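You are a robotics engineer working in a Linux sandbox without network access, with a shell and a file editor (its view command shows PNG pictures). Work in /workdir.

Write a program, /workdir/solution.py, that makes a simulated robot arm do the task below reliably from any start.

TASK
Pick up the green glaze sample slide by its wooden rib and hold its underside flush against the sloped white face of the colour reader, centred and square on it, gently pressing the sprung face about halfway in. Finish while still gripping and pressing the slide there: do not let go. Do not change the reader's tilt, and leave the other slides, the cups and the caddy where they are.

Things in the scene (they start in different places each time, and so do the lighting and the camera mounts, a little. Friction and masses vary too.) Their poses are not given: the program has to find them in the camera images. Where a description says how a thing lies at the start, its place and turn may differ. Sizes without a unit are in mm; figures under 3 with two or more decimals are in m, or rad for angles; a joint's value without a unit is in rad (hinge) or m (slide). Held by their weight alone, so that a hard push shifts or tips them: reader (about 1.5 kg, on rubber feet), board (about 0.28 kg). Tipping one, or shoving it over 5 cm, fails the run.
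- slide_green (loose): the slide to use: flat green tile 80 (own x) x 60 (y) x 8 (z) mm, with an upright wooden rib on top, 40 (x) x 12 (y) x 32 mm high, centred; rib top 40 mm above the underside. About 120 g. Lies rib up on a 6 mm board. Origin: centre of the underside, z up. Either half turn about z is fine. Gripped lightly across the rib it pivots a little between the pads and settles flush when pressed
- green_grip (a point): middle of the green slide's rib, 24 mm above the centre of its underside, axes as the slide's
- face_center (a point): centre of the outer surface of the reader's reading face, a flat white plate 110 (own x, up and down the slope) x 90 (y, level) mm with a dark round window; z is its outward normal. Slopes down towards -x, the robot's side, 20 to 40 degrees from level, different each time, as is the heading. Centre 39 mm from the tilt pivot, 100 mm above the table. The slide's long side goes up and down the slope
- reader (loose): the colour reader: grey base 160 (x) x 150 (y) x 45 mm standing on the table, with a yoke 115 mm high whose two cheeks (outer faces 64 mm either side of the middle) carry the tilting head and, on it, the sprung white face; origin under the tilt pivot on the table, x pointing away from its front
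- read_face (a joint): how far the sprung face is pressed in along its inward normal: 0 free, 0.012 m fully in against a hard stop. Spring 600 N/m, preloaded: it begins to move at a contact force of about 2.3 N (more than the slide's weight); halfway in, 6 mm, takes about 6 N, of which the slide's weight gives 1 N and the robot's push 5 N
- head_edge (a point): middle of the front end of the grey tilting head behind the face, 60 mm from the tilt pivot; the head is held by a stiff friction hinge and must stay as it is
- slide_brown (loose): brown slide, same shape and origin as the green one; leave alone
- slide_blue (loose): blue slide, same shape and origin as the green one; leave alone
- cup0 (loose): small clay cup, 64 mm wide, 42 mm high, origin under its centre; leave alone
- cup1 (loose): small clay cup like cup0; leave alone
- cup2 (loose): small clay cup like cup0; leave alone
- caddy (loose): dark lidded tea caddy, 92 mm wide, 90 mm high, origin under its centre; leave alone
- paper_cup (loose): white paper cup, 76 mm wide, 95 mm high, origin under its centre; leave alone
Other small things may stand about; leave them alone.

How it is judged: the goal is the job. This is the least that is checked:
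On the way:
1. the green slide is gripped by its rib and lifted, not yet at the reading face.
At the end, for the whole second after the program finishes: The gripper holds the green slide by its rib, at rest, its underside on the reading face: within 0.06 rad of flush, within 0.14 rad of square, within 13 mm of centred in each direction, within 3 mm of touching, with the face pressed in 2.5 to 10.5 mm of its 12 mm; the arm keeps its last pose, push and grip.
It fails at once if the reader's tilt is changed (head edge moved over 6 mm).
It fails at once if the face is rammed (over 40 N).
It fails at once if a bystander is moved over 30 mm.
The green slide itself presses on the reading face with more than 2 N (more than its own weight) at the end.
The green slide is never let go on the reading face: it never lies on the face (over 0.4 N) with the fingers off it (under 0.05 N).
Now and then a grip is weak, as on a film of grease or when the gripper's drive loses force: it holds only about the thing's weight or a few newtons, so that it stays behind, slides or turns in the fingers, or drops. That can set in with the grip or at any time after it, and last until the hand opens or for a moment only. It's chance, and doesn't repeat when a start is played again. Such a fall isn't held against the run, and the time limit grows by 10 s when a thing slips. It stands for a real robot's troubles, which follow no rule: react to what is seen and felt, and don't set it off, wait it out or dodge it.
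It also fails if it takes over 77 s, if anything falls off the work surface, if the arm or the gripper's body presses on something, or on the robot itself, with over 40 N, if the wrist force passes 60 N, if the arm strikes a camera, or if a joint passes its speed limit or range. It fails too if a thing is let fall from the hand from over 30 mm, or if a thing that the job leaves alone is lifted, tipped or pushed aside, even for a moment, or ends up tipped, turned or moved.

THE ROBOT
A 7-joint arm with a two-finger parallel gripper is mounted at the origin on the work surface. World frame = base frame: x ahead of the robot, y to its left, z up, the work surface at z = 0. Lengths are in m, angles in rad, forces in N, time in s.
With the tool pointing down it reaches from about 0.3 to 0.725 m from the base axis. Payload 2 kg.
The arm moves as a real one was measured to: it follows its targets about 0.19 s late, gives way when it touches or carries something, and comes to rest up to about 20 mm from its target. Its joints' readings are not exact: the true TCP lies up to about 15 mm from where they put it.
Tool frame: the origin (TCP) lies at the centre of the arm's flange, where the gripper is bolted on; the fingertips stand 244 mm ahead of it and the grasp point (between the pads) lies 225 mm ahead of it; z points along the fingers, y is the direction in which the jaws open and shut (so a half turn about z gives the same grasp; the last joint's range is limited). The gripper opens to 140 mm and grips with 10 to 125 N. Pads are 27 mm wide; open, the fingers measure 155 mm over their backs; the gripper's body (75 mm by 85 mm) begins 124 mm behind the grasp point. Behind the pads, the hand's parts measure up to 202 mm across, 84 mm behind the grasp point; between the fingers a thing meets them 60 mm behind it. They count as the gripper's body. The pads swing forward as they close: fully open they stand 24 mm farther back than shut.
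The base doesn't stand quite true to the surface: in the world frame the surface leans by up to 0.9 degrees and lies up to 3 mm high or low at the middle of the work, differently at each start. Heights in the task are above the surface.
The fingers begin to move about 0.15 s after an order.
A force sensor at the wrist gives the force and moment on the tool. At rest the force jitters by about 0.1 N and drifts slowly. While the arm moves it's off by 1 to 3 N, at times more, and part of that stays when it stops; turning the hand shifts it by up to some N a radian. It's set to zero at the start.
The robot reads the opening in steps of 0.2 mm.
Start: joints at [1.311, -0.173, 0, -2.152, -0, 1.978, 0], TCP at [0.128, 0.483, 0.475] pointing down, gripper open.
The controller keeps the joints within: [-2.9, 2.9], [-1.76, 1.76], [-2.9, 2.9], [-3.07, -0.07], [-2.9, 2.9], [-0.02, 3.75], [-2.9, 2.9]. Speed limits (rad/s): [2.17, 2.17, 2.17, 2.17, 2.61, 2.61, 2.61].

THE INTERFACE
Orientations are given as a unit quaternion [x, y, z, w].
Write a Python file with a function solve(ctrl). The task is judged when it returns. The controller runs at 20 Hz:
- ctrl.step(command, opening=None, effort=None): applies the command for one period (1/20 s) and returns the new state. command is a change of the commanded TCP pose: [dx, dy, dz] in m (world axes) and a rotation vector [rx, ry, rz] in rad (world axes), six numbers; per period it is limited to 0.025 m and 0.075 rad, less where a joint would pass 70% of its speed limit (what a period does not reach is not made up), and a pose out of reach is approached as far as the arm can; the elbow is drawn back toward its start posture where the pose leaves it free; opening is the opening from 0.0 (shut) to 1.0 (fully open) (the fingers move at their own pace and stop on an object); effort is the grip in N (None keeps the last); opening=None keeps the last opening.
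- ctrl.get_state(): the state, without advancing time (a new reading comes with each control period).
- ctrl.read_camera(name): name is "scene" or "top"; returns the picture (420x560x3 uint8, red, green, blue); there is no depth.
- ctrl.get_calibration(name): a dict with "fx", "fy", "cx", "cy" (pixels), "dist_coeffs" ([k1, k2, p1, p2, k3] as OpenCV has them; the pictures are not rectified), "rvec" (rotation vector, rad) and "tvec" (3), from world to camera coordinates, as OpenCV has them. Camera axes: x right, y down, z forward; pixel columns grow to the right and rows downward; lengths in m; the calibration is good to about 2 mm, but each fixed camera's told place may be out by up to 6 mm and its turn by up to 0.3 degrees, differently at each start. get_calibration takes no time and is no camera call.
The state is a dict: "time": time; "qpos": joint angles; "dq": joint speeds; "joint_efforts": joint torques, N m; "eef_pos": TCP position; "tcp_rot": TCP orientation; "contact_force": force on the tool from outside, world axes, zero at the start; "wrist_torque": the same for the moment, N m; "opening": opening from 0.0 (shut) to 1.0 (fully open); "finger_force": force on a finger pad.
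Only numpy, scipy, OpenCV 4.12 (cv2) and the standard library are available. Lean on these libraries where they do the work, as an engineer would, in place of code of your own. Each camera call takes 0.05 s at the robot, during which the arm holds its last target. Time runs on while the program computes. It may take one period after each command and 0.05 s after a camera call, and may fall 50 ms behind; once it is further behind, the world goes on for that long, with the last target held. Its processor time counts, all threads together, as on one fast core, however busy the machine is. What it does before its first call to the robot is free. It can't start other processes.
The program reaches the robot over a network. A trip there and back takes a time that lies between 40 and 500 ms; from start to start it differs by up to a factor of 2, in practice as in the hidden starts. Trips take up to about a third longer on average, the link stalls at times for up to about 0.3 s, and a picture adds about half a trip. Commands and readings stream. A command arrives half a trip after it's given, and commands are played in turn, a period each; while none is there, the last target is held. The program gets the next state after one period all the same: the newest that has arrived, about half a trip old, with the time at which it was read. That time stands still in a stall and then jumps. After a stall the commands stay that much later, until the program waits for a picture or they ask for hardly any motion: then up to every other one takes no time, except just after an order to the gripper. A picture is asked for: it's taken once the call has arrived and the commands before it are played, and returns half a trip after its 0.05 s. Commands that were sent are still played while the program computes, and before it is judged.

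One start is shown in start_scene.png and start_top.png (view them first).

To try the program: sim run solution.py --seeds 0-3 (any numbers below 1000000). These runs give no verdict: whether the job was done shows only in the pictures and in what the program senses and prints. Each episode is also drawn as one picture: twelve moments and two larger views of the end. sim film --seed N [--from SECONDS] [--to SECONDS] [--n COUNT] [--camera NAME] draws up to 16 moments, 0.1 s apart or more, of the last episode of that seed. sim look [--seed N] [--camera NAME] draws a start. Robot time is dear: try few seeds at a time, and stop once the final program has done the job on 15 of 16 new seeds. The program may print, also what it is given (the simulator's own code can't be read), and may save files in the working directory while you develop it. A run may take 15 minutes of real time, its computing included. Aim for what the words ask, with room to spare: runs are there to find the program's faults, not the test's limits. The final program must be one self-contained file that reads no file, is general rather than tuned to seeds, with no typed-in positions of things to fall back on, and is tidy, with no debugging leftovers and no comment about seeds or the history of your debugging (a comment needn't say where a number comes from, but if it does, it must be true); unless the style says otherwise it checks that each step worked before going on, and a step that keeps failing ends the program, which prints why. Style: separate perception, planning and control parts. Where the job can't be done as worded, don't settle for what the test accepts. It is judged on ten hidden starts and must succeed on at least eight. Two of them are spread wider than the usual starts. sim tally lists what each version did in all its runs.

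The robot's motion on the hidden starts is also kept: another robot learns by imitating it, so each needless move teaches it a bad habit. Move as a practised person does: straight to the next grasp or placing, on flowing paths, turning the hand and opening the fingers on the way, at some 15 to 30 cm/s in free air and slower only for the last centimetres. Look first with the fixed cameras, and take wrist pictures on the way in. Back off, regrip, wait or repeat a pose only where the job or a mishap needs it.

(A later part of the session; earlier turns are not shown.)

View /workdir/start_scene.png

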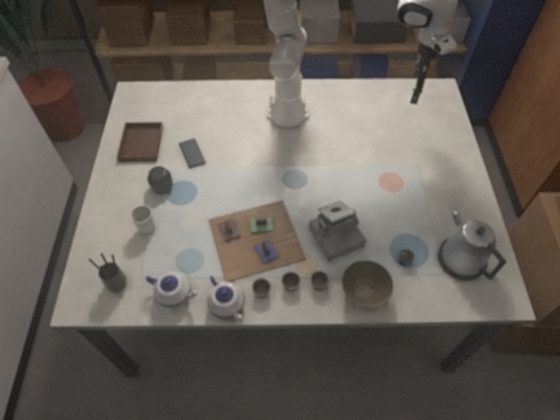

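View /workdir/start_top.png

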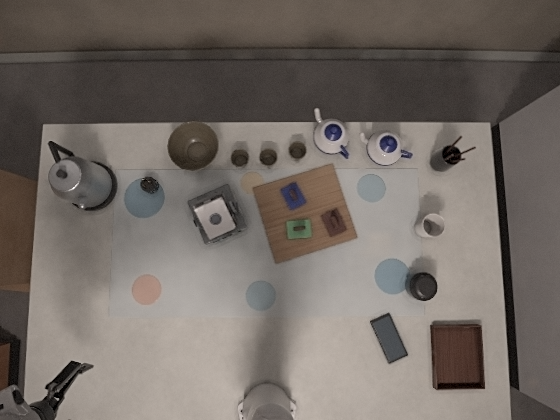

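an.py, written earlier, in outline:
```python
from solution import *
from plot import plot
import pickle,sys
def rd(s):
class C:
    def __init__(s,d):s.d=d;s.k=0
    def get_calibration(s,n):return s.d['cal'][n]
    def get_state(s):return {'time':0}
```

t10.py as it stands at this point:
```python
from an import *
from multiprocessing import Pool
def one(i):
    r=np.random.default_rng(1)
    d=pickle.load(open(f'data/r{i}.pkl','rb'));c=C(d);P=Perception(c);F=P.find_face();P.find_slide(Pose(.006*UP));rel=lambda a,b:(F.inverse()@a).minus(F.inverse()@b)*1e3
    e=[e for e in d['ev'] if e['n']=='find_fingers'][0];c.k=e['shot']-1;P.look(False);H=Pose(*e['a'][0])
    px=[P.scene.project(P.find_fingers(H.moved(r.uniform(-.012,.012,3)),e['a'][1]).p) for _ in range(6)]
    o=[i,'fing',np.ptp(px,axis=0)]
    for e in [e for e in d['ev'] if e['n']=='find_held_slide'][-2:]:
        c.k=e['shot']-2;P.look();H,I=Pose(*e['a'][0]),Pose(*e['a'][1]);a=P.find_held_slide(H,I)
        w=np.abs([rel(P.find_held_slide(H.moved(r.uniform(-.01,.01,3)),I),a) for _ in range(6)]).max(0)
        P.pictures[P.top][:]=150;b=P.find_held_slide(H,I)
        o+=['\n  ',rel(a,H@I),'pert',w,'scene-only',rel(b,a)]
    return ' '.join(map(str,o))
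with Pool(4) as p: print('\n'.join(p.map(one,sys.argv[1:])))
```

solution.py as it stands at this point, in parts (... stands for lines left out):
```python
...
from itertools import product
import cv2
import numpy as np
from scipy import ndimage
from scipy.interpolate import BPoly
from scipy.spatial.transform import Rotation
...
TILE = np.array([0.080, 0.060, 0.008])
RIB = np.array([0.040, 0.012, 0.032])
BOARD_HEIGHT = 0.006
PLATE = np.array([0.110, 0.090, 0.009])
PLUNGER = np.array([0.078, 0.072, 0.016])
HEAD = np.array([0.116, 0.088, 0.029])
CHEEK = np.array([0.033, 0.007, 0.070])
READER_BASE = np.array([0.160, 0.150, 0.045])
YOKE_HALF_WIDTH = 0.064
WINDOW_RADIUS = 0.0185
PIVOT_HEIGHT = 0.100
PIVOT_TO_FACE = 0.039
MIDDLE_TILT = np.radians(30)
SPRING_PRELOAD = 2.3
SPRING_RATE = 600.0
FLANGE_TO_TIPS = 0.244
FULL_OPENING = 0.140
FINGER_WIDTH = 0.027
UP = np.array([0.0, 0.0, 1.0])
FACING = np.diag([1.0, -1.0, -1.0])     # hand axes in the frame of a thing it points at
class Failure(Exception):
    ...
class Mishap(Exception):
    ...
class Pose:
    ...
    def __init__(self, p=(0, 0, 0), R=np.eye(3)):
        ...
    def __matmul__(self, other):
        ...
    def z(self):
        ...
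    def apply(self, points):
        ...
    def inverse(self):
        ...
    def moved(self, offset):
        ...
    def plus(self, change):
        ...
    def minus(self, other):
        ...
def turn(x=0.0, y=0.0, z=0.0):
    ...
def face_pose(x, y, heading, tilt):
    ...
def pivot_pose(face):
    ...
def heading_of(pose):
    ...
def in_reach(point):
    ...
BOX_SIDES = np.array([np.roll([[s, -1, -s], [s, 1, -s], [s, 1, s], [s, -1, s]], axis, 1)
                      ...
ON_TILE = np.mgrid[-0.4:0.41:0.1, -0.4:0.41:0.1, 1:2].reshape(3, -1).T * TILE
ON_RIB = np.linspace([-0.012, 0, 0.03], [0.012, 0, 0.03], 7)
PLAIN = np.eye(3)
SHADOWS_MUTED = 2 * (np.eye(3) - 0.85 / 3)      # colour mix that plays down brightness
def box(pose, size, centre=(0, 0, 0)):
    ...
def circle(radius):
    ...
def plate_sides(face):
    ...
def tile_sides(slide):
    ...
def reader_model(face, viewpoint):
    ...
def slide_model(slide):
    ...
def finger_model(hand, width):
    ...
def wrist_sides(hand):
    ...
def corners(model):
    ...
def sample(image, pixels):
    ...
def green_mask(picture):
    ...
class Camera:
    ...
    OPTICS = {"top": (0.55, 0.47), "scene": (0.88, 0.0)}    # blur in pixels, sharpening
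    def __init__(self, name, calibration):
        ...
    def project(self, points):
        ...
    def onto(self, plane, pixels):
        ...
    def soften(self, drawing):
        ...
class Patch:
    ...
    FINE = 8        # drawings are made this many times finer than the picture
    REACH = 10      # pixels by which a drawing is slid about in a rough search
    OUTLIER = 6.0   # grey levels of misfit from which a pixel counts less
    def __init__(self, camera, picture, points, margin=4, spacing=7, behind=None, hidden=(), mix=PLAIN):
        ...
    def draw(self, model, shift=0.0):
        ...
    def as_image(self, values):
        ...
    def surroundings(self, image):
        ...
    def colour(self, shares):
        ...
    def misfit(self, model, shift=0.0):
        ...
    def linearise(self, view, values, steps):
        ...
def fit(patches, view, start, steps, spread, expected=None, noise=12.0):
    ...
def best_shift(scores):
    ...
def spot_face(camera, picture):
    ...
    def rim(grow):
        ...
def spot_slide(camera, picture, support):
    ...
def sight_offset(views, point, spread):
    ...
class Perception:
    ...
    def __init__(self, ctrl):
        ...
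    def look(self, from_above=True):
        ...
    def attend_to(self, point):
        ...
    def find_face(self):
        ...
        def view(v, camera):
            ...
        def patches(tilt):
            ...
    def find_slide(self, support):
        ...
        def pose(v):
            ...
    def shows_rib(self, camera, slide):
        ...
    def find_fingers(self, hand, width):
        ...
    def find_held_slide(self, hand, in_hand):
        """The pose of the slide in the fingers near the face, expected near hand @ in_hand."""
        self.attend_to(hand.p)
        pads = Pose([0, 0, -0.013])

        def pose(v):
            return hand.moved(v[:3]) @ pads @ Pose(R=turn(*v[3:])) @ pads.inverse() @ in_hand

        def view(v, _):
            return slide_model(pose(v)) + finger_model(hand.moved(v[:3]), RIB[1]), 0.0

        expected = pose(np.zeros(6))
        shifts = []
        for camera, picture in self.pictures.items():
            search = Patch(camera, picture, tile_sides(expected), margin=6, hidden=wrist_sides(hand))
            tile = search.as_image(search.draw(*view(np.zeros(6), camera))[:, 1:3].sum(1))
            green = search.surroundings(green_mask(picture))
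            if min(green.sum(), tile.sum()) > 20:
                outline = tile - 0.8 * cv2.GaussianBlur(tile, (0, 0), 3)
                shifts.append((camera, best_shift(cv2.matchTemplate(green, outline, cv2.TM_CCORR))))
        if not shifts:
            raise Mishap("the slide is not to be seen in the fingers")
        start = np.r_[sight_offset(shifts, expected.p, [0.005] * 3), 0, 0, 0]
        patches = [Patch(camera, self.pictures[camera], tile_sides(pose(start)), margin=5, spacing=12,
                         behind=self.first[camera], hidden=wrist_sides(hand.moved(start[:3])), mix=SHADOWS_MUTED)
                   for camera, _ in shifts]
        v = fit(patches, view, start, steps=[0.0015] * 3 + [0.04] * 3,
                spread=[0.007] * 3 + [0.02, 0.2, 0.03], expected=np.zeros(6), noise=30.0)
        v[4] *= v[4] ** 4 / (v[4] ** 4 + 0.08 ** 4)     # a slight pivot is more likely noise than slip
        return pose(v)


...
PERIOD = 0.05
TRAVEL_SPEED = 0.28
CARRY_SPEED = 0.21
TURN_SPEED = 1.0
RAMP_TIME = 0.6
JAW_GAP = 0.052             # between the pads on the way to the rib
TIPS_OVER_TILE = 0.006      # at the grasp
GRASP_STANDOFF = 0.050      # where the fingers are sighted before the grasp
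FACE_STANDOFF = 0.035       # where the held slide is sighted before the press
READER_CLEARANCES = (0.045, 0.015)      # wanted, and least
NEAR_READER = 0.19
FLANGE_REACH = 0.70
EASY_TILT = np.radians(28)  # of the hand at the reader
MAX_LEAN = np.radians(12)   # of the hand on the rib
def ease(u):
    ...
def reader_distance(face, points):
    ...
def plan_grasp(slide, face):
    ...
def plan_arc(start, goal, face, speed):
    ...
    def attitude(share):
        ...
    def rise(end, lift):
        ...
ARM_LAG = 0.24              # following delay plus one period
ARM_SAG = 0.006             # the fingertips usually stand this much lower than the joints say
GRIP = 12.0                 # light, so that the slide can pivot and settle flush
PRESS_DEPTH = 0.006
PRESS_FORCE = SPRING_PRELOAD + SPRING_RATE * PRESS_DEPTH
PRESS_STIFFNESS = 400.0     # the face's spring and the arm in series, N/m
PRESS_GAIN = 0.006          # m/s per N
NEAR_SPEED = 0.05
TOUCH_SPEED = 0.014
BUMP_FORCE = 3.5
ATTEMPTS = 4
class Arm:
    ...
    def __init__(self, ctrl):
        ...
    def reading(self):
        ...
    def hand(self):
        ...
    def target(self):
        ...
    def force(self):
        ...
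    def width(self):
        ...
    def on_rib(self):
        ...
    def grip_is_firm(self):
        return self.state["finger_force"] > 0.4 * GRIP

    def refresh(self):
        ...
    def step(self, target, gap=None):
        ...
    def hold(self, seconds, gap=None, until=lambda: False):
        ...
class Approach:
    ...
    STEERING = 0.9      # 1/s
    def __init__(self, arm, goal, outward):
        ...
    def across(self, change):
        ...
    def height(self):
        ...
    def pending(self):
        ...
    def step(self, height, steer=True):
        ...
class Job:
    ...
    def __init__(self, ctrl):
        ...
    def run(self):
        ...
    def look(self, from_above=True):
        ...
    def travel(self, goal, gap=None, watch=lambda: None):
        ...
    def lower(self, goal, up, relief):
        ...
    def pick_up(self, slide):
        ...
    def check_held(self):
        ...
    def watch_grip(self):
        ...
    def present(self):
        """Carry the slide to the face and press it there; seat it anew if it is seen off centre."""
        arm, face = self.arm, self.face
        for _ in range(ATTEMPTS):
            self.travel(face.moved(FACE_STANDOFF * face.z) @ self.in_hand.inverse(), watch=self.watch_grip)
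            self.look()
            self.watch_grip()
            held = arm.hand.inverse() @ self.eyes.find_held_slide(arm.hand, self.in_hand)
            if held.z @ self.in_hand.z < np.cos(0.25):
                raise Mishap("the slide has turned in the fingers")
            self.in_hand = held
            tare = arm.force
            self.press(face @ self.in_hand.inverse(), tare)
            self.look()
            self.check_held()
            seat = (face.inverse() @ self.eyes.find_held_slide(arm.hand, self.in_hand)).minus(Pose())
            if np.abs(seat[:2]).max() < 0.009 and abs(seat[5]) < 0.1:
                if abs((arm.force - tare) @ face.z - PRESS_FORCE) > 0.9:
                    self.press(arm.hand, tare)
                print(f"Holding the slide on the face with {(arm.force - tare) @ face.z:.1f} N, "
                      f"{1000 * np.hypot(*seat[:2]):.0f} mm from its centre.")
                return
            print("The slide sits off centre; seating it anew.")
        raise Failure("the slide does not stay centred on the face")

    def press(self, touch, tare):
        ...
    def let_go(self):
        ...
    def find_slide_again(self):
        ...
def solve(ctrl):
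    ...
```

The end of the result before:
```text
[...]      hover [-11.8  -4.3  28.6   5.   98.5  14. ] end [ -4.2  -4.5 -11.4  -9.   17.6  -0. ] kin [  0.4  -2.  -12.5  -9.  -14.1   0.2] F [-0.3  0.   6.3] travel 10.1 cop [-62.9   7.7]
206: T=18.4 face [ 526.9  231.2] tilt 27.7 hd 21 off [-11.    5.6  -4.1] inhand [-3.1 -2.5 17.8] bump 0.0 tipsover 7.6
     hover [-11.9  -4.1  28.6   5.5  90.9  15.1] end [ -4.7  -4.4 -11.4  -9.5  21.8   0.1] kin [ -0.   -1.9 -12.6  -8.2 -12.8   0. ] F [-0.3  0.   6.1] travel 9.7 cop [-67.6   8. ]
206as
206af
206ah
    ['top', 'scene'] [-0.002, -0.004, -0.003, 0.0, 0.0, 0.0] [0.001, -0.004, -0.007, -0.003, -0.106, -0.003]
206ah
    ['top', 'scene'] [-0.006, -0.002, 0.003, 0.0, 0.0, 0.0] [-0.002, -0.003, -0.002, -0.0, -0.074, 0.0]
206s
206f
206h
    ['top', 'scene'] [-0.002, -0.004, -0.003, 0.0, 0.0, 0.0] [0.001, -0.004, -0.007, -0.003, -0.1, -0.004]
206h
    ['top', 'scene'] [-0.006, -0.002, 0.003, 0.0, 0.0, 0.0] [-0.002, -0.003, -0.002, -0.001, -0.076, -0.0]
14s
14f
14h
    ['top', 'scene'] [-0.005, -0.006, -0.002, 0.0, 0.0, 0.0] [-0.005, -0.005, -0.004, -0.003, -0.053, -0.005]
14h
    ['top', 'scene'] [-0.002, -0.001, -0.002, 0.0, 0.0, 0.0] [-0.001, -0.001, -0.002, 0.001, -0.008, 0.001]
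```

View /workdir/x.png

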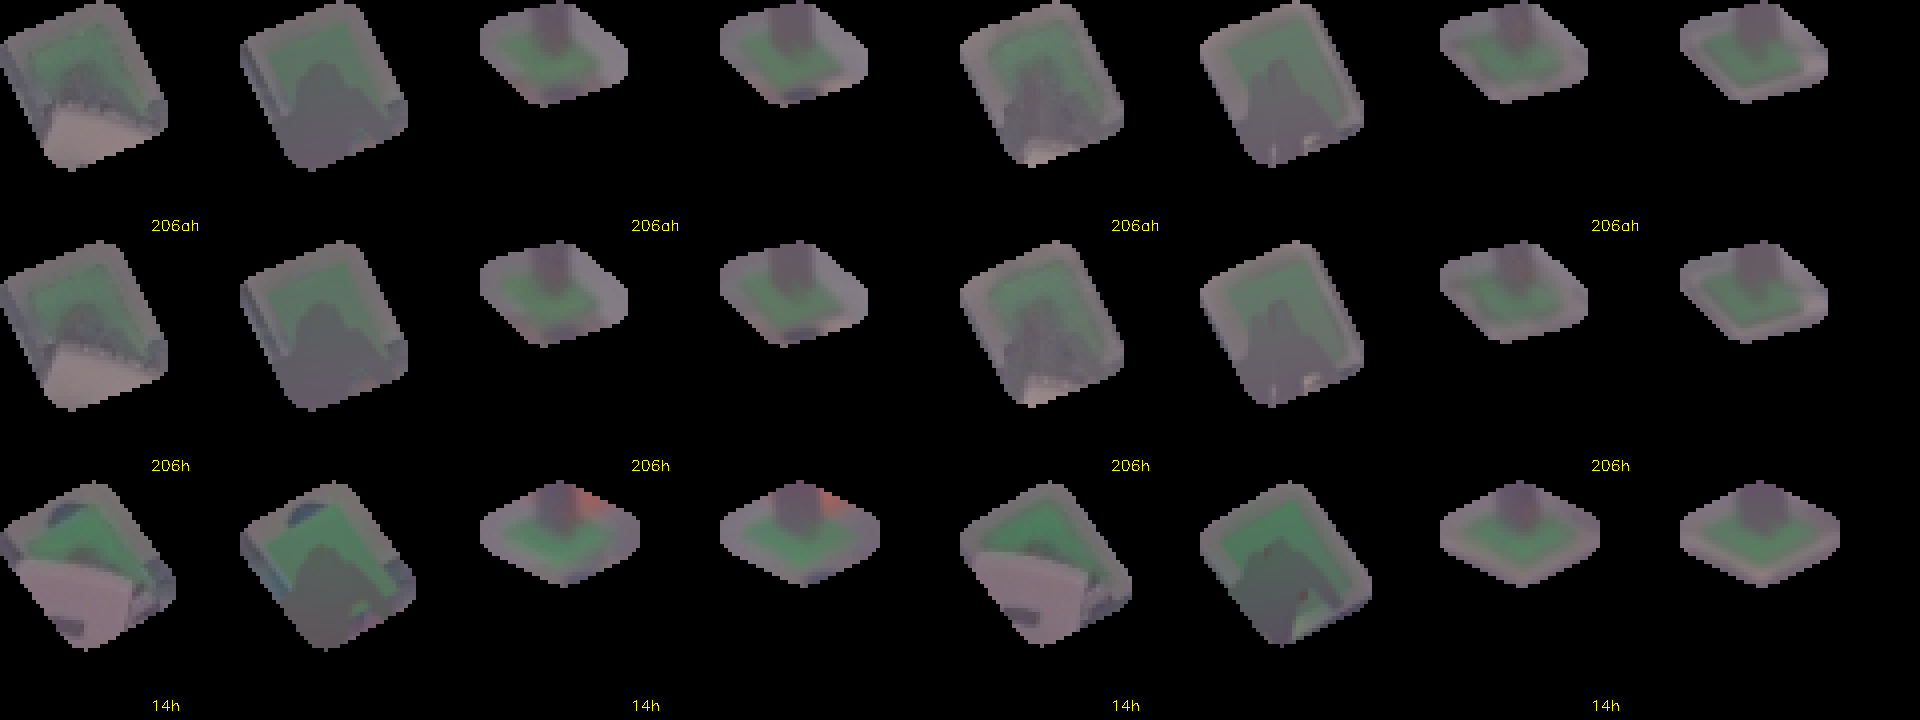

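```bash
cd /workdir; export OPENBLAS_NUM_THREADS=1; cat > t13.py <<'E'
from an import *
from multiprocessing import Pool
import itertools
ids=[0,1,2,3,4,5,6,7,8,9,10,12,13,14,15,16,17,18,19]+list(range(200,208))
D=[]
for i,k in [(i,0) for i in ids]+[(13,2)]:
    d=pickle.load(open(f'data/r{i}.pkl','rb'));c=C(d);P=Perception(c);F=P.find_face()
    e=[e for e in d['ev'] if e['n']=='find_held_slide'][k];c.k=e['shot']-2;P.look();H,I=Pose(*e['a'][0]),Pose(*e['a'][1]);a=P.find_held_slide(H,I);D.append((P,H,I,a.p-(H@I).p,F))
def run(o):
    one,free,mute,sp=o;out=[]
    for P,H,I,st,F in D:
        pads=Pose([0,0,-.013]);pose=lambda v:H.moved(v[:3])@pads@Pose(R=turn(*v[3:6]))@pads.inverse()@I
        def view(v,_):
            m=slide_model(pose(v))
            if one:m=[m[0]+m[1],m[2]]
            return m+finger_model(H.moved(v[:3]),RIB[1]),0.
        s=np.r_[st,0,0,0];hid=wrist_sides(H.moved(st))
        if free: hid=hid+box(pose(s),[.05,.04,.1],[0,0,.058])+box(H.moved(st),[.04,.08,.1],[0,0,-.11])
        ps=[Patch(c,P.pictures[c],tile_sides(pose(s)),margin=5,spacing=sp,behind=P.first[c],hidden=hid,mix=2*(np.eye(3)-mute/3)) for c in P.pictures]
        v=fit(ps,view,s,[.0015]*3+[.04]*3,[.007]*3+[.02,.2,.03],np.zeros(6),30.);out.append(v[4])
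    out=np.array(out)*1e3;return f'{o} mean {out[:-1].mean():.0f} sd {out[:-1].std():.0f} max {np.abs(out[:-1]).max():.0f} s206 {out[-3]:.0f} real {out[-1]:.0f}'
with Pool(4) as p:print('\n'.join(p.map(run,list(itertools.product((0,1),(0,1),(.5,.85,1.),(7,12))))))
E
python3 t13.py
```

```text
(0, 0, 0.5, 7) mean 7 sd 26 max 71 s206 -71 real -74
(0, 0, 0.5, 12) mean -4 sd 35 max 108 s206 -108 real -100
(0, 0, 0.85, 7) mean 5 sd 24 max 61 s206 -61 real -75
(0, 0, 0.85, 12) mean -7 sd 30 max 98 s206 -98 real -100
(0, 0, 1.0, 7) mean -5 sd 27 max 93 s206 -28 real -86
(0, 0, 1.0, 12) mean -15 sd 25 max 73 s206 -42 real -96
(0, 1, 0.5, 7) mean -17 sd 41 max 118 s206 -118 real -111
(0, 1, 0.5, 12) mean -30 sd 53 max 150 s206 -150 real -126
(0, 1, 0.85, 7) mean -12 sd 27 max 76 s206 -76 real -102
(0, 1, 0.85, 12) mean -29 sd 38 max 135 s206 -135 real -118
(0, 1, 1.0, 7) mean -24 sd 26 max 95 s206 -34 real -74
(0, 1, 1.0, 12) mean -30 sd 30 max 102 s206 -50 real -67
(1, 0, 0.5, 7) mean 13 sd 29 max 74 s206 -74 real -66
(1, 0, 0.5, 12) mean 1 sd 35 max 107 s206 -107 real -87
(1, 0, 0.85, 7) mean 21 sd 27 max 78 s206 -58 real -52
(1, 0, 0.85, 12) mean 4 sd 30 max 85 s206 -85 real -79
(1, 0, 1.0, 7) mean 5 sd 38 max 97 s206 -25 real -75
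(1, 0, 1.0, 12) mean -7 sd 32 max 110 s206 -33 real -94
(1, 1, 0.5, 7) mean -10 sd 36 max 115 s206 -115 real -89
(1, 1, 0.5, 12) mean -26 sd 53 max 169 s206 -169 real -109
(1, 1, 0.85, 7) mean -7 sd 28 max 80 s206 -80 real -85
(1, 1, 0.85, 12) mean -26 sd 38 max 135 s206 -135 real -103
(1, 1, 1.0, 7) mean -34 sd 35 max 115 s206 -40 real -115
(1, 1, 1.0, 12) mean -37 sd 36 max 130 s206 -51 real -116
```

```bash
cd /workdir; export OPENBLAS_NUM_THREADS=1; python3 - <<'E'
s=open('solution.py').read()
def rep(a,b):
    global s
    assert s.count(a)==1,(a,s.count(a));s=s.replace(a,b)
rep("margin=5, spacing=12,","margin=5,")
rep("v[4] ** 4 / (v[4] ** 4 + 0.08 ** 4)","v[4] ** 6 / (v[4] ** 6 + 0.09 ** 6)")
rep("0.4 * GRIP","0.55 * GRIP")
rep("np.cos(0.25)","np.cos(0.2)")
open('solution.py','w').write(s)
E
python3 t10.py 0 4 7 15 200 206 207; sed -n '/^# Control/,$p' solution.py
```

```text
0 fing [ 0.4  0.6] 
   [-4.   0.3 -8.7 -0.2 -0.2 -9.6] pert [  1.5   0.9   4.2   3.5  14.8   4.6] scene-only [ 6.9 -1.2  4.2 -0.4 -1.   1.2] 
   [-0.2  0.7 -3.4  0.9  0.   2.4] pert [ 1.4  0.5  1.7  1.8  0.1  2.1] scene-only [ 1.9 -0.8  1.1 -2.6 -0.  -1. ]
4 fing [ 0.4  0.5] 
   [-5.9 -6.4  0.5 -2.4 -0.   1.2] pert [ 1.3  0.8  2.2  2.7  0.   2.2] scene-only [ 1.4 -1.2  0.8 -0.1  0.  -3.8] 
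   [-2.5 -5.9 -1.3  1.1 -0.3 -1.3] pert [ 2.2  1.2  2.3  1.5  5.3  1.2] scene-only [-0.4  0.1  0.2 -0.  -0.   0.2]
7 fing [ 0.1  0.5] 
   [-10.8  -5.9   0.   -7.3  -0.1  -0.4] pert [ 1.6  1.6  2.5  0.9  0.   1.5] scene-only [ 8.   0.6  2.1  4.7  0.1 -1.5] 
   [-5.5  1.8 -2.9 -0.1 -0.   1.5] pert [ 2.   1.8  2.   0.9  0.2  2.1] scene-only [ 7.  -2.  -0.6  2.7 10.1  0.9]
15 fing [ 0.3  0.5] 
   [-4.3  0.3 -6.7 -5.2  0.  -5.6] pert [ 1.8  0.9  1.1  1.   0.   1.5] scene-only [ 4.4 -2.2  2.7  0.7 -0.1 -0.1] 
   [-2.3 -0.3 -3.6 -3.1  3.4 -9.9] pert [ 3.   2.5  2.7  1.5  2.7  1.1] scene-only [ 2.4 -1.5  1.6  0.5 -1.5  1.3]
200 fing [ 0.2  0.3] 
   [-2.8 -4.  -4.5 -8.5 -0.1  1.6] pert [ 1.3  1.5  3.3  2.   0.1  2.7] scene-only [ 3.3  0.4  0.9  5.2  1.1  2.8] 
   [-3.9 -0.3  0.6  3.4 -4.5  2.3] pert [  3.5   2.5   5.6   1.1  28.2   2.3] scene-only [ 2.4 -1.5  1.2 -2.1  4.5  0.4]
206 fing [ 0.2  0.3] 
   [-3.8 -5.2 -3.7 -3.7  8.6  3.8] pert [  1.5   1.    3.3   1.1  11.2   1.9] scene-only [ 2.5 -1.2  1.3  0.7 -5.2 -5.2] 
   [-3.1 -3.1  0.9 -2.7 26.   4.8] pert [  1.1   0.8   1.4   1.5  15.6   2.3] scene-only [-1.1 -0.5 -0.1  0.3 30.6 -4.3]
207 fing [ 0.2  0.3] 
   [-6.6 -8.2  3.9 -4.9 -0.   3.2] pert [ 1.7  1.   2.8  0.5  0.   2.4] scene-only [ 2.7  0.9  1.1  1.8 -0.  -3.6] 
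   [-2.8  0.1 -2.9  1.3 -0.   5.3] pert [ 3.4  2.2  6.1  2.1  0.   6.1] scene-only [ 3.6  0.6  1.6  0.2  3.  -3.5]
# Control
# ======================================================================================

ARM_LAG = 0.24              # following delay plus one period
ARM_SAG = 0.006             # the fingertips usually stand this much lower than the joints say
GRIP = 12.0                 # light, so that the slide can pivot and settle flush
PRESS_DEPTH = 0.006
PRESS_FORCE = SPRING_PRELOAD + SPRING_RATE * PRESS_DEPTH
PRESS_STIFFNESS = 400.0     # the face's spring and the arm in series, N/m
PRESS_GAIN = 0.006          # m/s per N
NEAR_SPEED = 0.05
TOUCH_SPEED = 0.014
BUMP_FORCE = 3.5
ATTEMPTS = 4


class Arm:
    """Streams hand poses to the robot and reads it back."""

    def __init__(self, ctrl):
        self.ctrl = ctrl
        self.state = ctrl.get_state()
        self.command = self.reading()
        self.offset = -ARM_SAG * UP     # from where the joints put the hand to where it is seen
        self.delay = 12                 # periods from a command to the reading of its effect

    def reading(self):
        R = Rotation.from_quat(self.state["tcp_rot"]).as_matrix()
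        return Pose(self.state["eef_pos"] + FLANGE_TO_TIPS * R[:, 2], R)

    @property
    def hand(self):
        return self.reading().moved(self.offset)

    @property
    def target(self):
        return self.command.moved(self.offset)

    @property
    def force(self):
        return np.array(self.state["contact_force"])

    @property
    def width(self):
        return self.state["opening"] * FULL_OPENING

    @property
    def on_rib(self):
        return abs(self.width - RIB[1]) < 0.004

    @property
    def grip_is_firm(self):
        return self.state["finger_force"] > 0.55 * GRIP

    def refresh(self):
        """Read the resting arm anew, and write off any motion that the robot's limits cut short."""
        self.state = self.ctrl.get_state()
        if np.linalg.norm(self.command.p - self.reading().p) > 0.025:
            self.command = self.reading()

    def step(self, target, gap=None):
        command = target.moved(-self.offset)
        flange = Pose([0, 0, -FLANGE_TO_TIPS])
        change = (command @ flange).minus(self.command @ flange)
        self.state = self.ctrl.step(change, None if gap is None else gap / FULL_OPENING, GRIP)
        self.command = command

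    def hold(self, seconds, gap=None, until=lambda: False):
        for _ in range(round(seconds / PERIOD)):
            self.step(self.target, gap)
            if until():
                return True
        return False


class Approach:
    """Leads the resting hand in along a goal's axis, steering out the arm's sticking and sag."""

    STEERING = 0.9      # 1/s

    def __init__(self, arm, goal, outward):
        self.arm, self.goal, self.outward = arm, goal, outward
        self.aside = self.across(arm.hand.minus(goal))
        self.line_up_time = 0.4 + np.linalg.norm(self.aside[:3]) / 0.06
        self.trim = arm.target.minus(arm.hand)
        self.sent = [arm.hand] * arm.delay

    def across(self, change):
        return change - np.r_[self.outward * (change[:3] @ self.outward), 0, 0, 0]

    @property
    def height(self):
        return (self.arm.hand.p - self.goal.p) @ self.outward

    @property
    def pending(self):
        """How far the hand has been sent in beyond what the readings can show yet."""
        return (self.sent[-self.arm.delay].p - self.sent[-1].p) @ self.outward

    def step(self, height, steer=True):
        if steer:
            self.trim += self.STEERING * PERIOD * self.across(self.sent[-self.arm.delay].minus(self.arm.hand))
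        elapsed = (len(self.sent) - self.arm.delay + 1) * PERIOD
        wanted = self.goal.plus(self.aside * ease(1 - elapsed / self.line_up_time)).moved(height * self.outward)
        self.sent.append(wanted)
        self.arm.step(wanted.plus(self.trim))


class Job:
    """The steps of the task, each checked, and what is done when one goes wrong."""

    def __init__(self, ctrl):
        self.arm = Arm(ctrl)
        self.home = self.arm.target
        self.eyes = Perception(ctrl)
        self.arm.delay = round((ARM_LAG + self.eyes.round_trip) / PERIOD)
        self.face = self.eyes.find_face()
        self.rest = None        # a place off the reader where the slide has lain
        self.in_hand = None     # the held slide's pose in the hand frame
        self.weak_for = 0.0

    def run(self):
        slide = self.eyes.find_slide(Pose(BOARD_HEIGHT * UP))
        if slide is None:
            raise Failure("the green slide is not to be seen")
        self.rest = slide
        for attempts_left in reversed(range(ATTEMPTS)):
            try:
                self.pick_up(slide)
                self.present()
                return
            except Mishap as mishap:
                if not attempts_left:
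                    raise Failure(f"{mishap}, at the last of {ATTEMPTS} attempts") from mishap
                print(f"Gripping afresh: {mishap}.")
                self.let_go()
                slide = self.find_slide_again()

    def look(self, from_above=True):
        self.arm.hold(ARM_LAG)
        self.eyes.look(from_above)
        self.arm.refresh()

    def travel(self, goal, gap=None, watch=lambda: None):
        speed = TRAVEL_SPEED if self.in_hand is None else CARRY_SPEED
        for pose in plan_arc(self.arm.target, goal, self.face, speed):
            self.arm.step(pose, gap)
            watch()

    def lower(self, goal, up, relief):
        """Bring the hand down to a goal. If it meets something first, stop `relief` above that.

        Returns how far above the goal it stopped.
        """
        approach = Approach(self.arm, goal, up)
        start, tare = approach.height, self.arm.force
        duration = max(0.7 + 10 * abs(start), 2 * approach.line_up_time)
        for time in np.arange(PERIOD, duration + 0.5 * self.arm.delay * PERIOD, PERIOD):
            height = start * ease(1 - time / duration) ** 1.5
            approach.step(height)
            if (self.arm.force - tare) @ up > BUMP_FORCE:
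                clear = approach.height + relief
                for u in np.linspace(0.2, 2, 10):
                    approach.step(height + (clear - height) * ease(u), steer=False)
                return clear
        return 0.0

    def pick_up(self, slide):
        """Sight the fingers above the rib, come down on it and grip it."""
        arm = self.arm
        grasp = plan_grasp(slide, self.face)
        self.travel(grasp.moved(GRASP_STANDOFF * slide.z), JAW_GAP)
        self.look(from_above=False)
        arm.offset = self.eyes.find_fingers(arm.hand, arm.width).p - arm.reading().p
        if self.lower(grasp, slide.z, relief=TIPS_OVER_TILE) > 0.022:
            raise Mishap("the fingers came down on top of something")
        gripped = arm.hold(1.8, gap=0.0, until=lambda: arm.on_rib and arm.grip_is_firm)
        if not gripped:
            raise Mishap("the fingers have no firm hold of the rib")
        held = arm.hand.inverse() @ slide
        lean = np.arctan2(-held.z[0], -held.z[2])
        self.in_hand = Pose(held.p * [1, 0, 1], turn(y=lean) @ FACING)  # the jaws centre and square the rib
        self.weak_for = 0.0

    def check_held(self):
        if not self.arm.on_rib:
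            raise Mishap("the slide slipped out of the fingers")

    def watch_grip(self):
        self.check_held()
        self.weak_for = 0.0 if self.arm.grip_is_firm else self.weak_for + PERIOD
        if self.weak_for > 0.4:
            raise Mishap("the grip has gone weak")

    def present(self):
        """Carry the slide to the face and press it there; seat it anew if it is seen off centre."""
        arm, face = self.arm, self.face
        for _ in range(ATTEMPTS):
            self.travel(face.moved(FACE_STANDOFF * face.z) @ self.in_hand.inverse(), watch=self.watch_grip)
            self.look()
            self.watch_grip()
            held = arm.hand.inverse() @ self.eyes.find_held_slide(arm.hand, self.in_hand)
            if held.z @ self.in_hand.z < np.cos(0.2):
                raise Mishap("the slide has turned in the fingers")
            self.in_hand = held
            tare = arm.force
            self.press(face @ self.in_hand.inverse(), tare)
            self.look()
            self.check_held()
            seat = (face.inverse() @ self.eyes.find_held_slide(arm.hand, self.in_hand)).minus(Pose())
            if np.abs(seat[:2]).max() < 0.009 and abs(seat[5]) < 0.1:
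                if abs((arm.force - tare) @ face.z - PRESS_FORCE) > 0.9:
                    self.press(arm.hand, tare)
                print(f"Holding the slide on the face with {(arm.force - tare) @ face.z:.1f} N, "
                      f"{1000 * np.hypot(*seat[:2]):.0f} mm from its centre.")
                return
            print("The slide sits off centre; seating it anew.")
        raise Failure("the slide does not stay centred on the face")

    def press(self, touch, tare):
        """Move in past the hand pose `touch` until the face pushes back with the wanted force."""
        arm, normal = self.arm, self.face.z
        approach = Approach(arm, touch, normal)
        height, pushes = approach.height, []
        top_speed = np.clip(height / (approach.line_up_time + 0.1), TOUCH_SPEED, NEAR_SPEED)
        for time in np.arange(PERIOD, 10, PERIOD):
            pushes.append((arm.force - tare) @ normal)
            push = np.mean(pushes[-3:])
            self.check_held()
            if approach.height < -0.04:
                raise Mishap("the face is not felt where it was seen")
            if time > 0.5 and abs(np.mean(pushes[-6:]) - PRESS_FORCE) < 0.4 and abs(approach.pending) < 0.001:
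                return
            touching = push > 0.7 * SPRING_PRELOAD
            lacking = PRESS_FORCE - push - PRESS_STIFFNESS * approach.pending
            speed = np.clip(PRESS_GAIN * lacking, -TOUCH_SPEED, TOUCH_SPEED)
            if not touching and height > 0:
                speed = min(top_speed, TOUCH_SPEED + 2 * height)
            height -= speed * ease(time / 0.4) * PERIOD
            approach.step(height, steer=not touching)
        raise Mishap("the push on the face does not settle")

    def let_go(self):
        """Open the fingers, first putting the slide back where it lay if they still carry it."""
        arm = self.arm
        if self.in_hand is not None and arm.on_rib:
            place = plan_grasp(self.rest, self.face)
            self.travel(place.moved(0.035 * UP))
            arm.hold(arm.delay * PERIOD)
            if arm.on_rib:
                self.lower(place, UP, relief=0.0)
        self.in_hand = None
        arm.hold(1.5, JAW_GAP, until=lambda: arm.width > 0.9 * JAW_GAP)

    def find_slide_again(self):
        """Look with the hand raised, and failing that with the arm out of the cameras' way."""
        here = self.arm.target
        for lookout in (here.moved(-here.z * max(0.03, 0.13 - here.p[2])), self.home):
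            self.travel(lookout)
            self.look()
            slide = self.eyes.find_slide(self.face)
            if slide is not None and np.linalg.norm(slide.p - self.face.p) < PLATE[0] / 2:
                return slide
            slide = self.eyes.find_slide(Pose(BOARD_HEIGHT * UP))
            if slide is not None:
                self.rest = slide
                return slide
        raise Failure("the green slide is not to be seen lying rib up")


def solve(ctrl):
    try:
        Job(ctrl).run()
    except Failure as failure:
        print(f"Stopped: {failure}.")
```

```bash
cd /workdir; export OPENBLAS_NUM_THREADS=1; python3 - <<'E'
from an import *
import glob
o=[]
for f in glob.glob('data/r*.pkl'):
    d=pickle.load(open(f,'rb'))
    for e in d['ev']:
        if e['n']=='lower':o.append(max(l[3]['contact_force'][2] for l in d['log'][e['i']:e['j']])-e['s']['contact_force'][2])
print(np.sort(o))
s=open('solution.py').read()
def rep(a,b):
    global s
    assert s.count(a)==1,(a,s.count(a));s=s.replace(a,b)
rep("abs(seat[5]) < 0.1:","np.abs(seat[3:]).max() < 0.08:")
rep("if it is seen off centre","if it is seen off centre or askew")
rep("sits off centre;","sits off centre or askew;")
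rep("does not stay centred on the face","does not sit centred and square on the face")
open('solution.py','w').write(s)
E
sim run solution.py --seeds 300-315 > out.txt; grep -v -e printed: -e drawn out.txt | sed 's/peaks (.*):/  /'
python3 - <<'E'
import cv2,numpy as np,re
T=[]
for s,f in re.findall(r'seed (\d+) drawn, picture: (\S+)',open('out.txt').read()):
    im=cv2.imread(f)[675:];row=[]
    for h,y0 in ((im[:,:600],140),(im[:,600:],130)):
        b,g,r=cv2.split(h.astype(np.float32));m=cv2.GaussianBlur(np.clip(g-np.maximum(r,b)-5,0,99),(0,0),4);m[:y0]=0;v,u=np.unravel_index(m.argmax(),m.shape)
        row.append(cv2.convertScaleAbs(cv2.resize(h[v-30:v+30,u-30:u+30],None,fx=4,fy=4,interpolation=cv2.INTER_CUBIC),alpha=1.2))
    cv2.putText(row[0],s,(3,16),0,.6,(0,0,255),2);T.append(np.hstack(row))
print(len(T));T+=[0*T[0]]*(-len(T)%4);cv2.imwrite('z.png',np.vstack([np.hstack(T[i:i+4]) for i in range(0,len(T),4)]))
E
```

View /workdir/z.png

```text
[ 0.1  0.2  0.3  0.3  0.3  0.4  0.4  0.4  0.4  0.4  0.4  0.4  0.5  0.5  0.5  0.5  0.6  0.6  0.6  0.6  0.6  0.6  0.7  0.7  0.8  0.8  0.8  0.8  0.9  0.9  0.9  0.9  0.9  0.9  1.   1.   1.   1.   1.
  1.1  1.3  1.3  1.4]
seed 300: ran (16.5 s, 0.58 s of it while the program computed)
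     {'wrist_N': 5.41, 'joint_speed': 0.35}
    Holding the slide on the face with 5.8 N, 3 mm from its centre.
seed 301: ran (20.84 s, 0.66 s of it while the program computed)
     {'wrist_N': 4.83, 'joint_speed': 0.3}
    Holding the slide on the face with 5.7 N, 1 mm from its centre.
seed 302: ran (26.18 s, 0.72 s of it while the program computed)
     {'wrist_N': 5.75, 'joint_speed': 0.37}
    Gripping afresh: the grip has gone weak.
    Holding the slide on the face with 6.4 N, 2 mm from its centre.
seed 303: ran (19.35 s, 0.57 s of it while the program computed)
     {'wrist_N': 5.15, 'joint_speed': 0.4}
    Holding the slide on the face with 5.8 N, 1 mm from its centre.
seed 304: ran (19.47 s, 0.47 s of it while the program computed)
     {'wrist_N': 7.12, 'joint_speed': 0.58}
    Holding the slide on the face with 5.9 N, 1 mm from its centre.
seed 305: ran (19.97 s, 0.67 s of it while the program computed)
     {'wrist_N': 5.2, 'joint_speed': 0.23}
    Holding the slide on the face with 5.9 N, 0 mm from its centre.
seed 306: ran (17.21 s, 0.79 s of it while the program computed)
     {'wrist_N': 4.7, 'joint_speed': 0.35}
    Holding the slide on the face with 5.5 N, 1 mm from its centre.
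seed 307: ran (18.47 s, 0.53 s of it while the program computed)
     {'wrist_N': 5.33, 'joint_speed': 0.43}
    Holding the slide on the face with 6.1 N, 1 mm from its centre.
seed 308: ran (17.91 s, 0.5 s of it while the program computed)
     {'wrist_N': 4.94, 'joint_speed': 0.4}
    Holding the slide on the face with 5.9 N, 2 mm from its centre.
seed 309: ran (17.77 s, 0.82 s of it while the program computed)
     {'wrist_N': 4.48, 'joint_speed': 0.33}
    Holding the slide on the face with 5.9 N, 5 mm from its centre.
seed 310: ran (21.1 s, 0.74 s of it while the program computed)
     {'wrist_N': 5.32, 'joint_speed': 0.38}
    Holding the slide on the face with 5.9 N, 2 mm from its centre.
seed 311: ran (18.2 s, 0.54 s of it while the program computed)
     {'wrist_N': 5.47, 'joint_speed': 0.35}
    Holding the slide on the face with 6.0 N, 5 mm from its centre.
seed 312: ran (20.43 s, 0.71 s of it while the program computed)
     {'wrist_N': 4.12, 'joint_speed': 0.41}
    Holding the slide on the face with 6.1 N, 1 mm from its centre.
seed 313: ran (17.82 s, 0.49 s of it while the program computed)
     {'wrist_N': 4.99, 'joint_speed': 0.36}
    Holding the slide on the face with 5.9 N, 3 mm from its centre.
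seed 314: ran (17.23 s, 0.54 s of it while the program computed)
     {'wrist_N': 5.31, 'joint_speed': 0.34}
    Holding the slide on the face with 6.0 N, 2 mm from its centre.
seed 315: ran (25.42 s, 0.68 s of it while the program computed)
     {'wrist_N': 5.16, 'joint_speed': 0.32}
    Gripping afresh: the slide slipped out of the fingers.
    Holding the slide on the face with 6.1 N, 4 mm from its centre.
16 run
16
```

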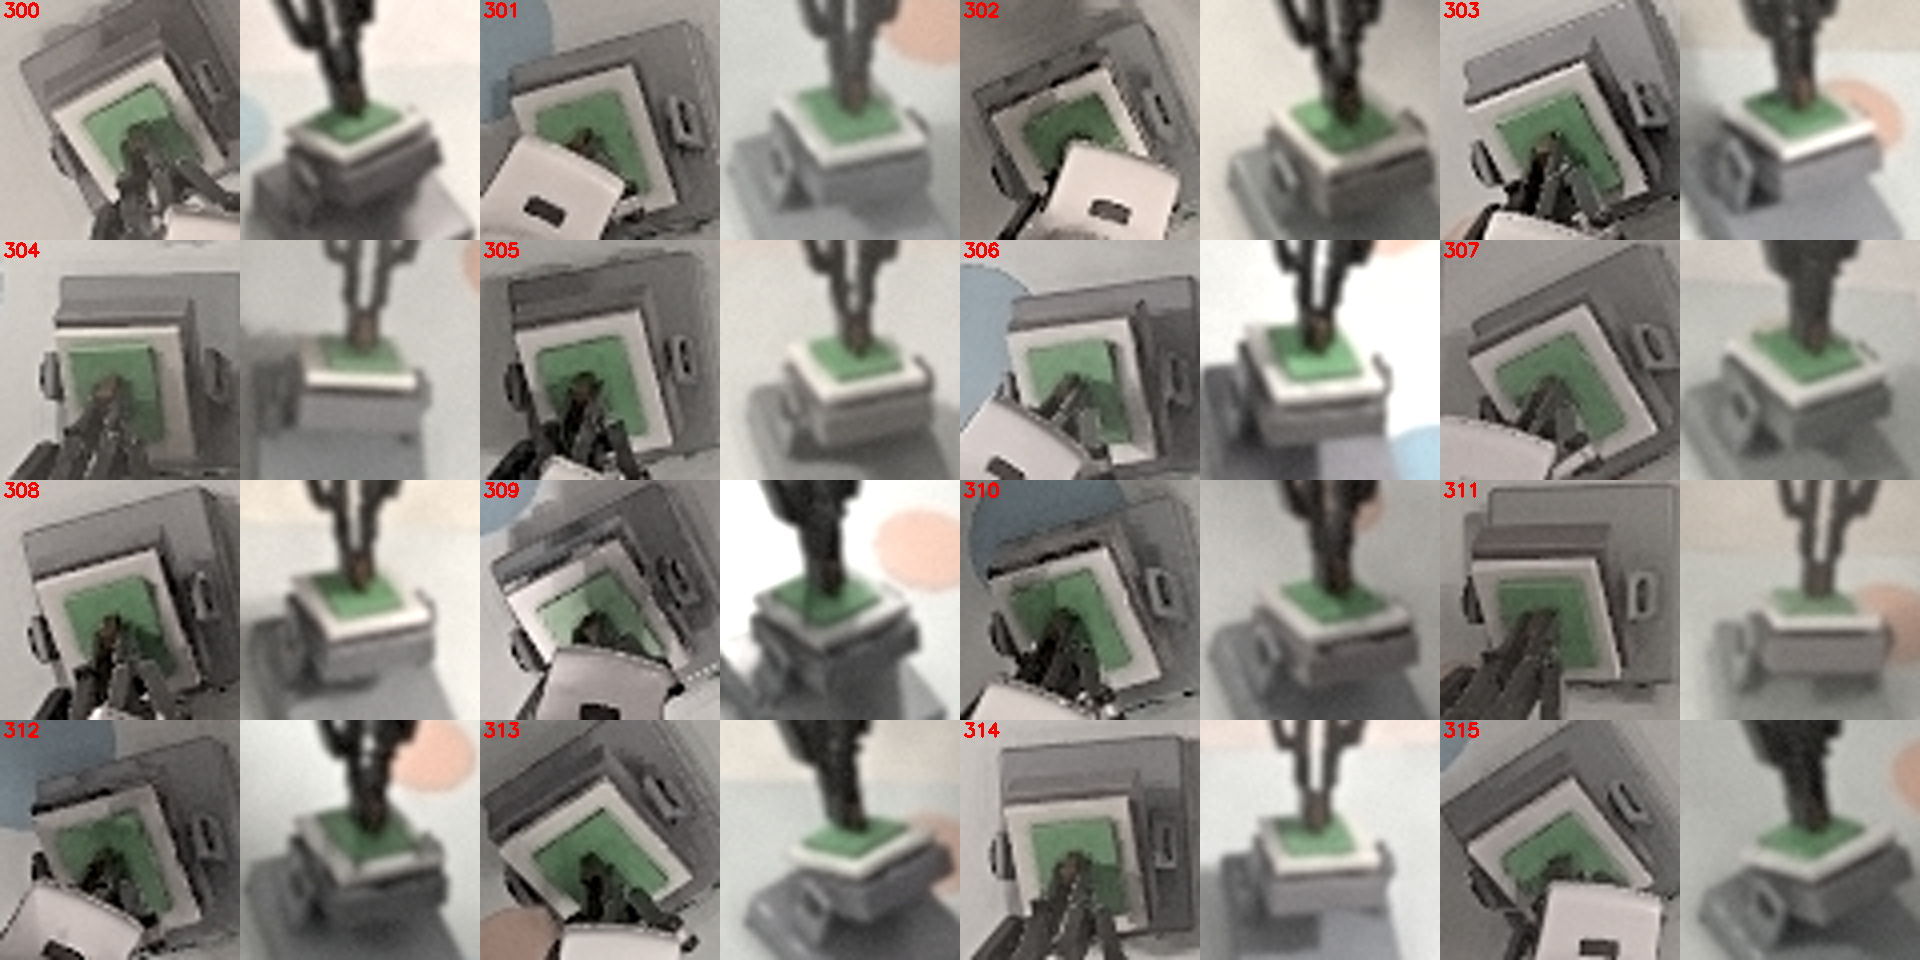

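```bash
cd /workdir; python3 - <<'E'
import cv2,re,numpy as np
d=dict(re.findall(r'seed (\d+) drawn, picture: (\S+)',open('out.txt').read()))
cv2.imwrite('z.png',np.hstack([cv2.imread(d[k]) for k in('302','315')]))
E
sim tally | tail -8; grep -n -i -E "seed|debug|pickle|open\(" solution.py
```

View /workdir/z.png

```text
version 10, dev.py: 1 runs, on seeds 11; peak wrist force 4 N, highest fall 41 mm, largest shift of a thing to be left alone 0 mm
version 11, dev.py: 1 runs, on seeds 11; peak wrist force 4 N, highest fall 48 mm, largest shift of a thing to be left alone 0 mm
version 12, dev.py: 1 runs, on seeds 12; peak wrist force 5 N, highest fall 0 mm, largest shift of a thing to be left alone 0 mm
version 13, dev.py: 1 runs, on seeds 13; peak wrist force 6 N, highest fall 0 mm, largest shift of a thing to be left alone 0 mm
version 14, dev.py: 1 runs, on seeds 11; peak wrist force 5 N, highest fall 40 mm, largest shift of a thing to be left alone 0 mm
version 15, dev.py: 6 runs, on seeds 14-19; peak wrist force 6 N, highest fall 0 mm, largest shift of a thing to be left alone 0 mm
version 16, dev.py: 9 runs, on seeds 200-207; peak wrist force 6 N, highest fall 0 mm, largest shift of a thing to be left alone 0 mm
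version 17, solution.py as it stands: 16 runs, on seeds 300-315; peak wrist force 7 N, highest fall 0 mm, largest shift of a thing to be left alone 0 mm
```

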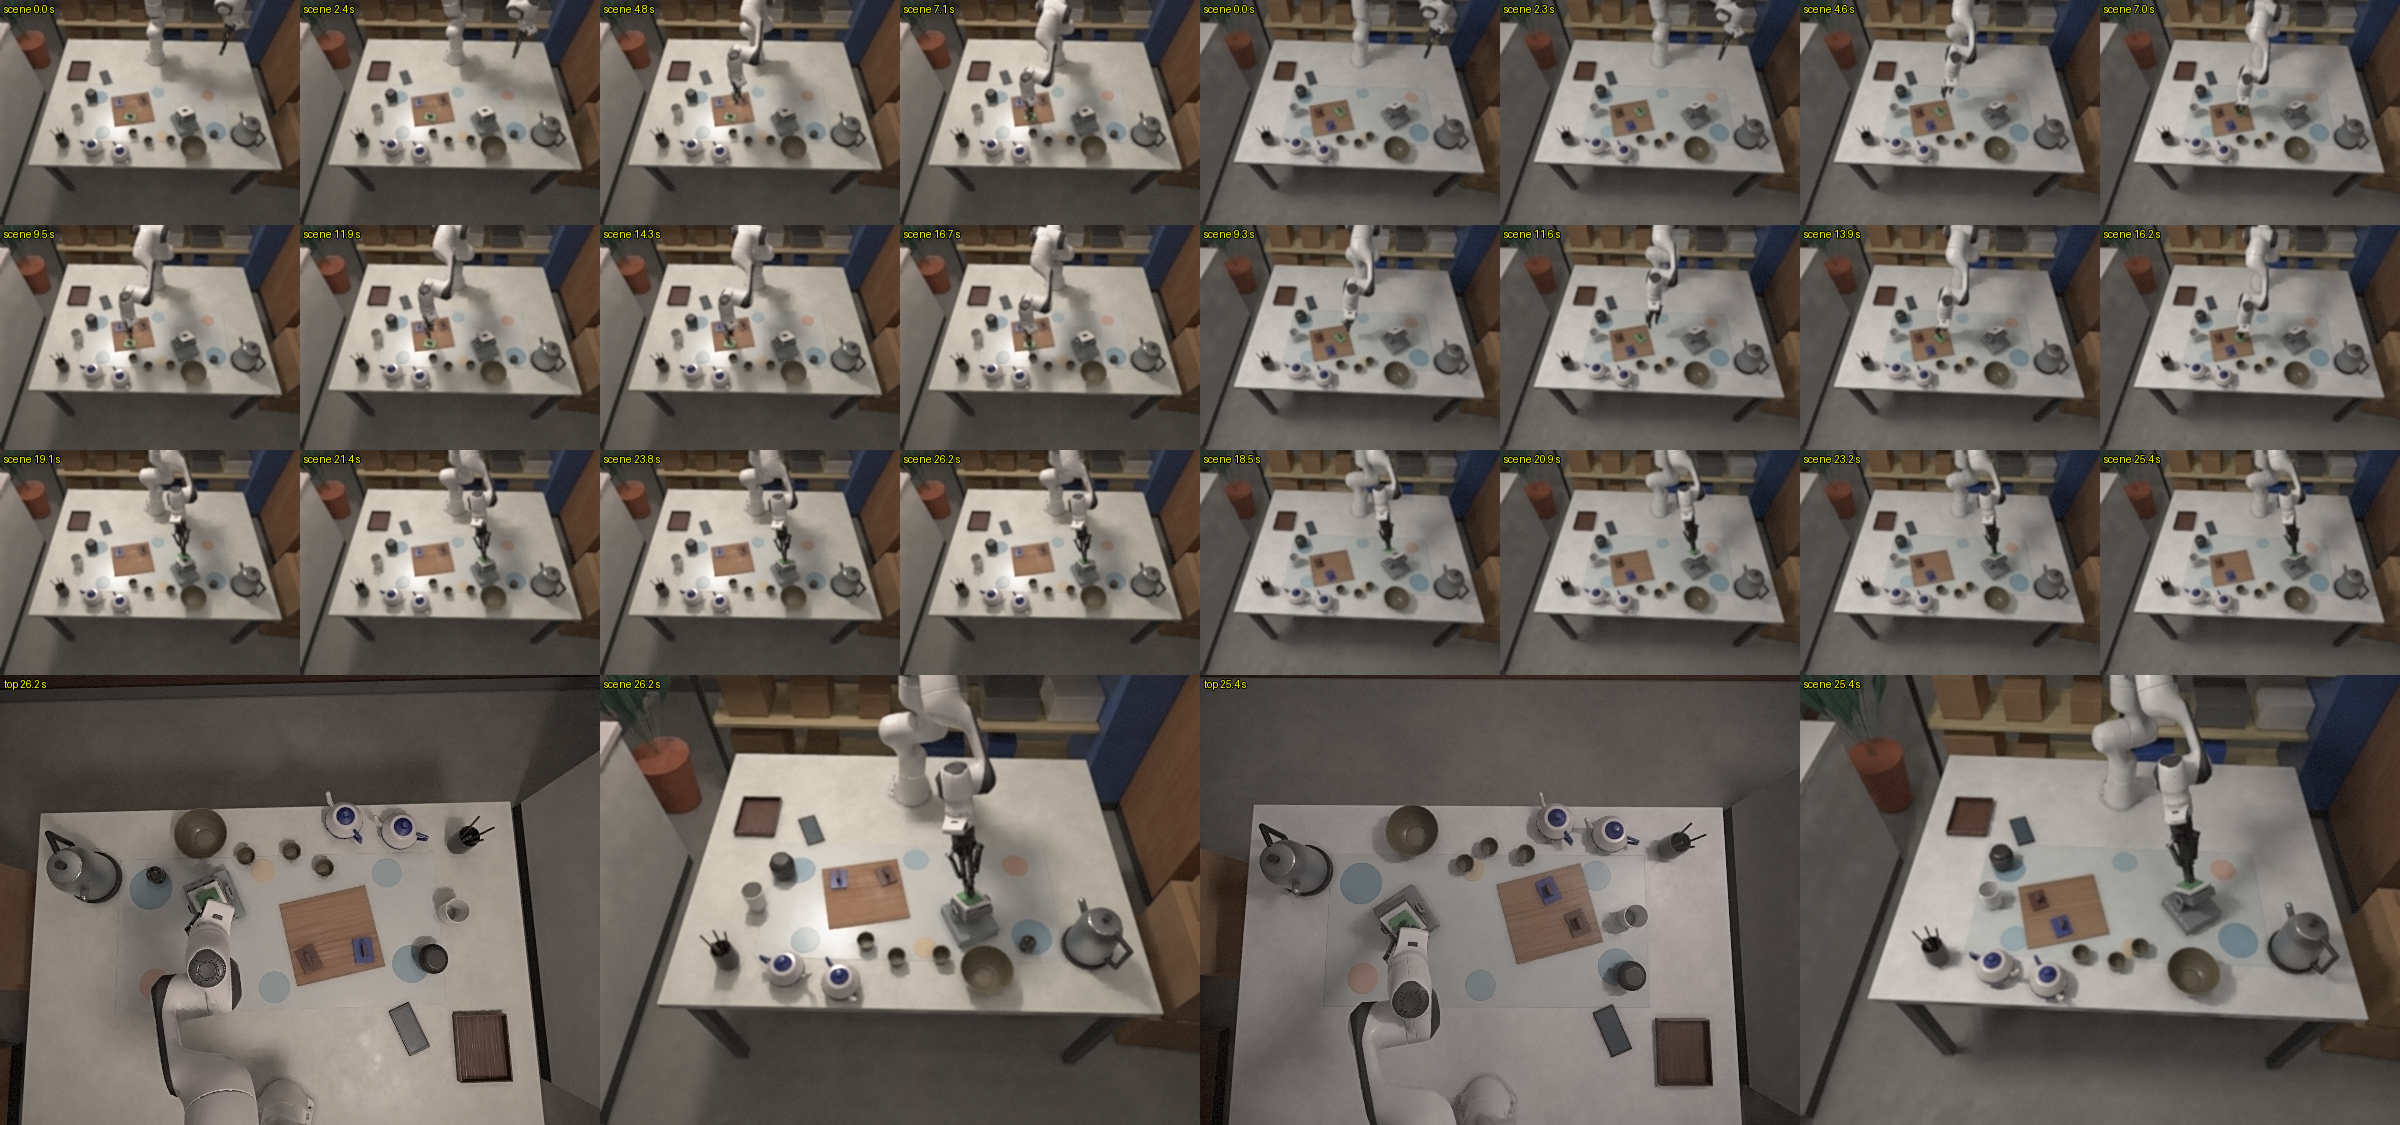

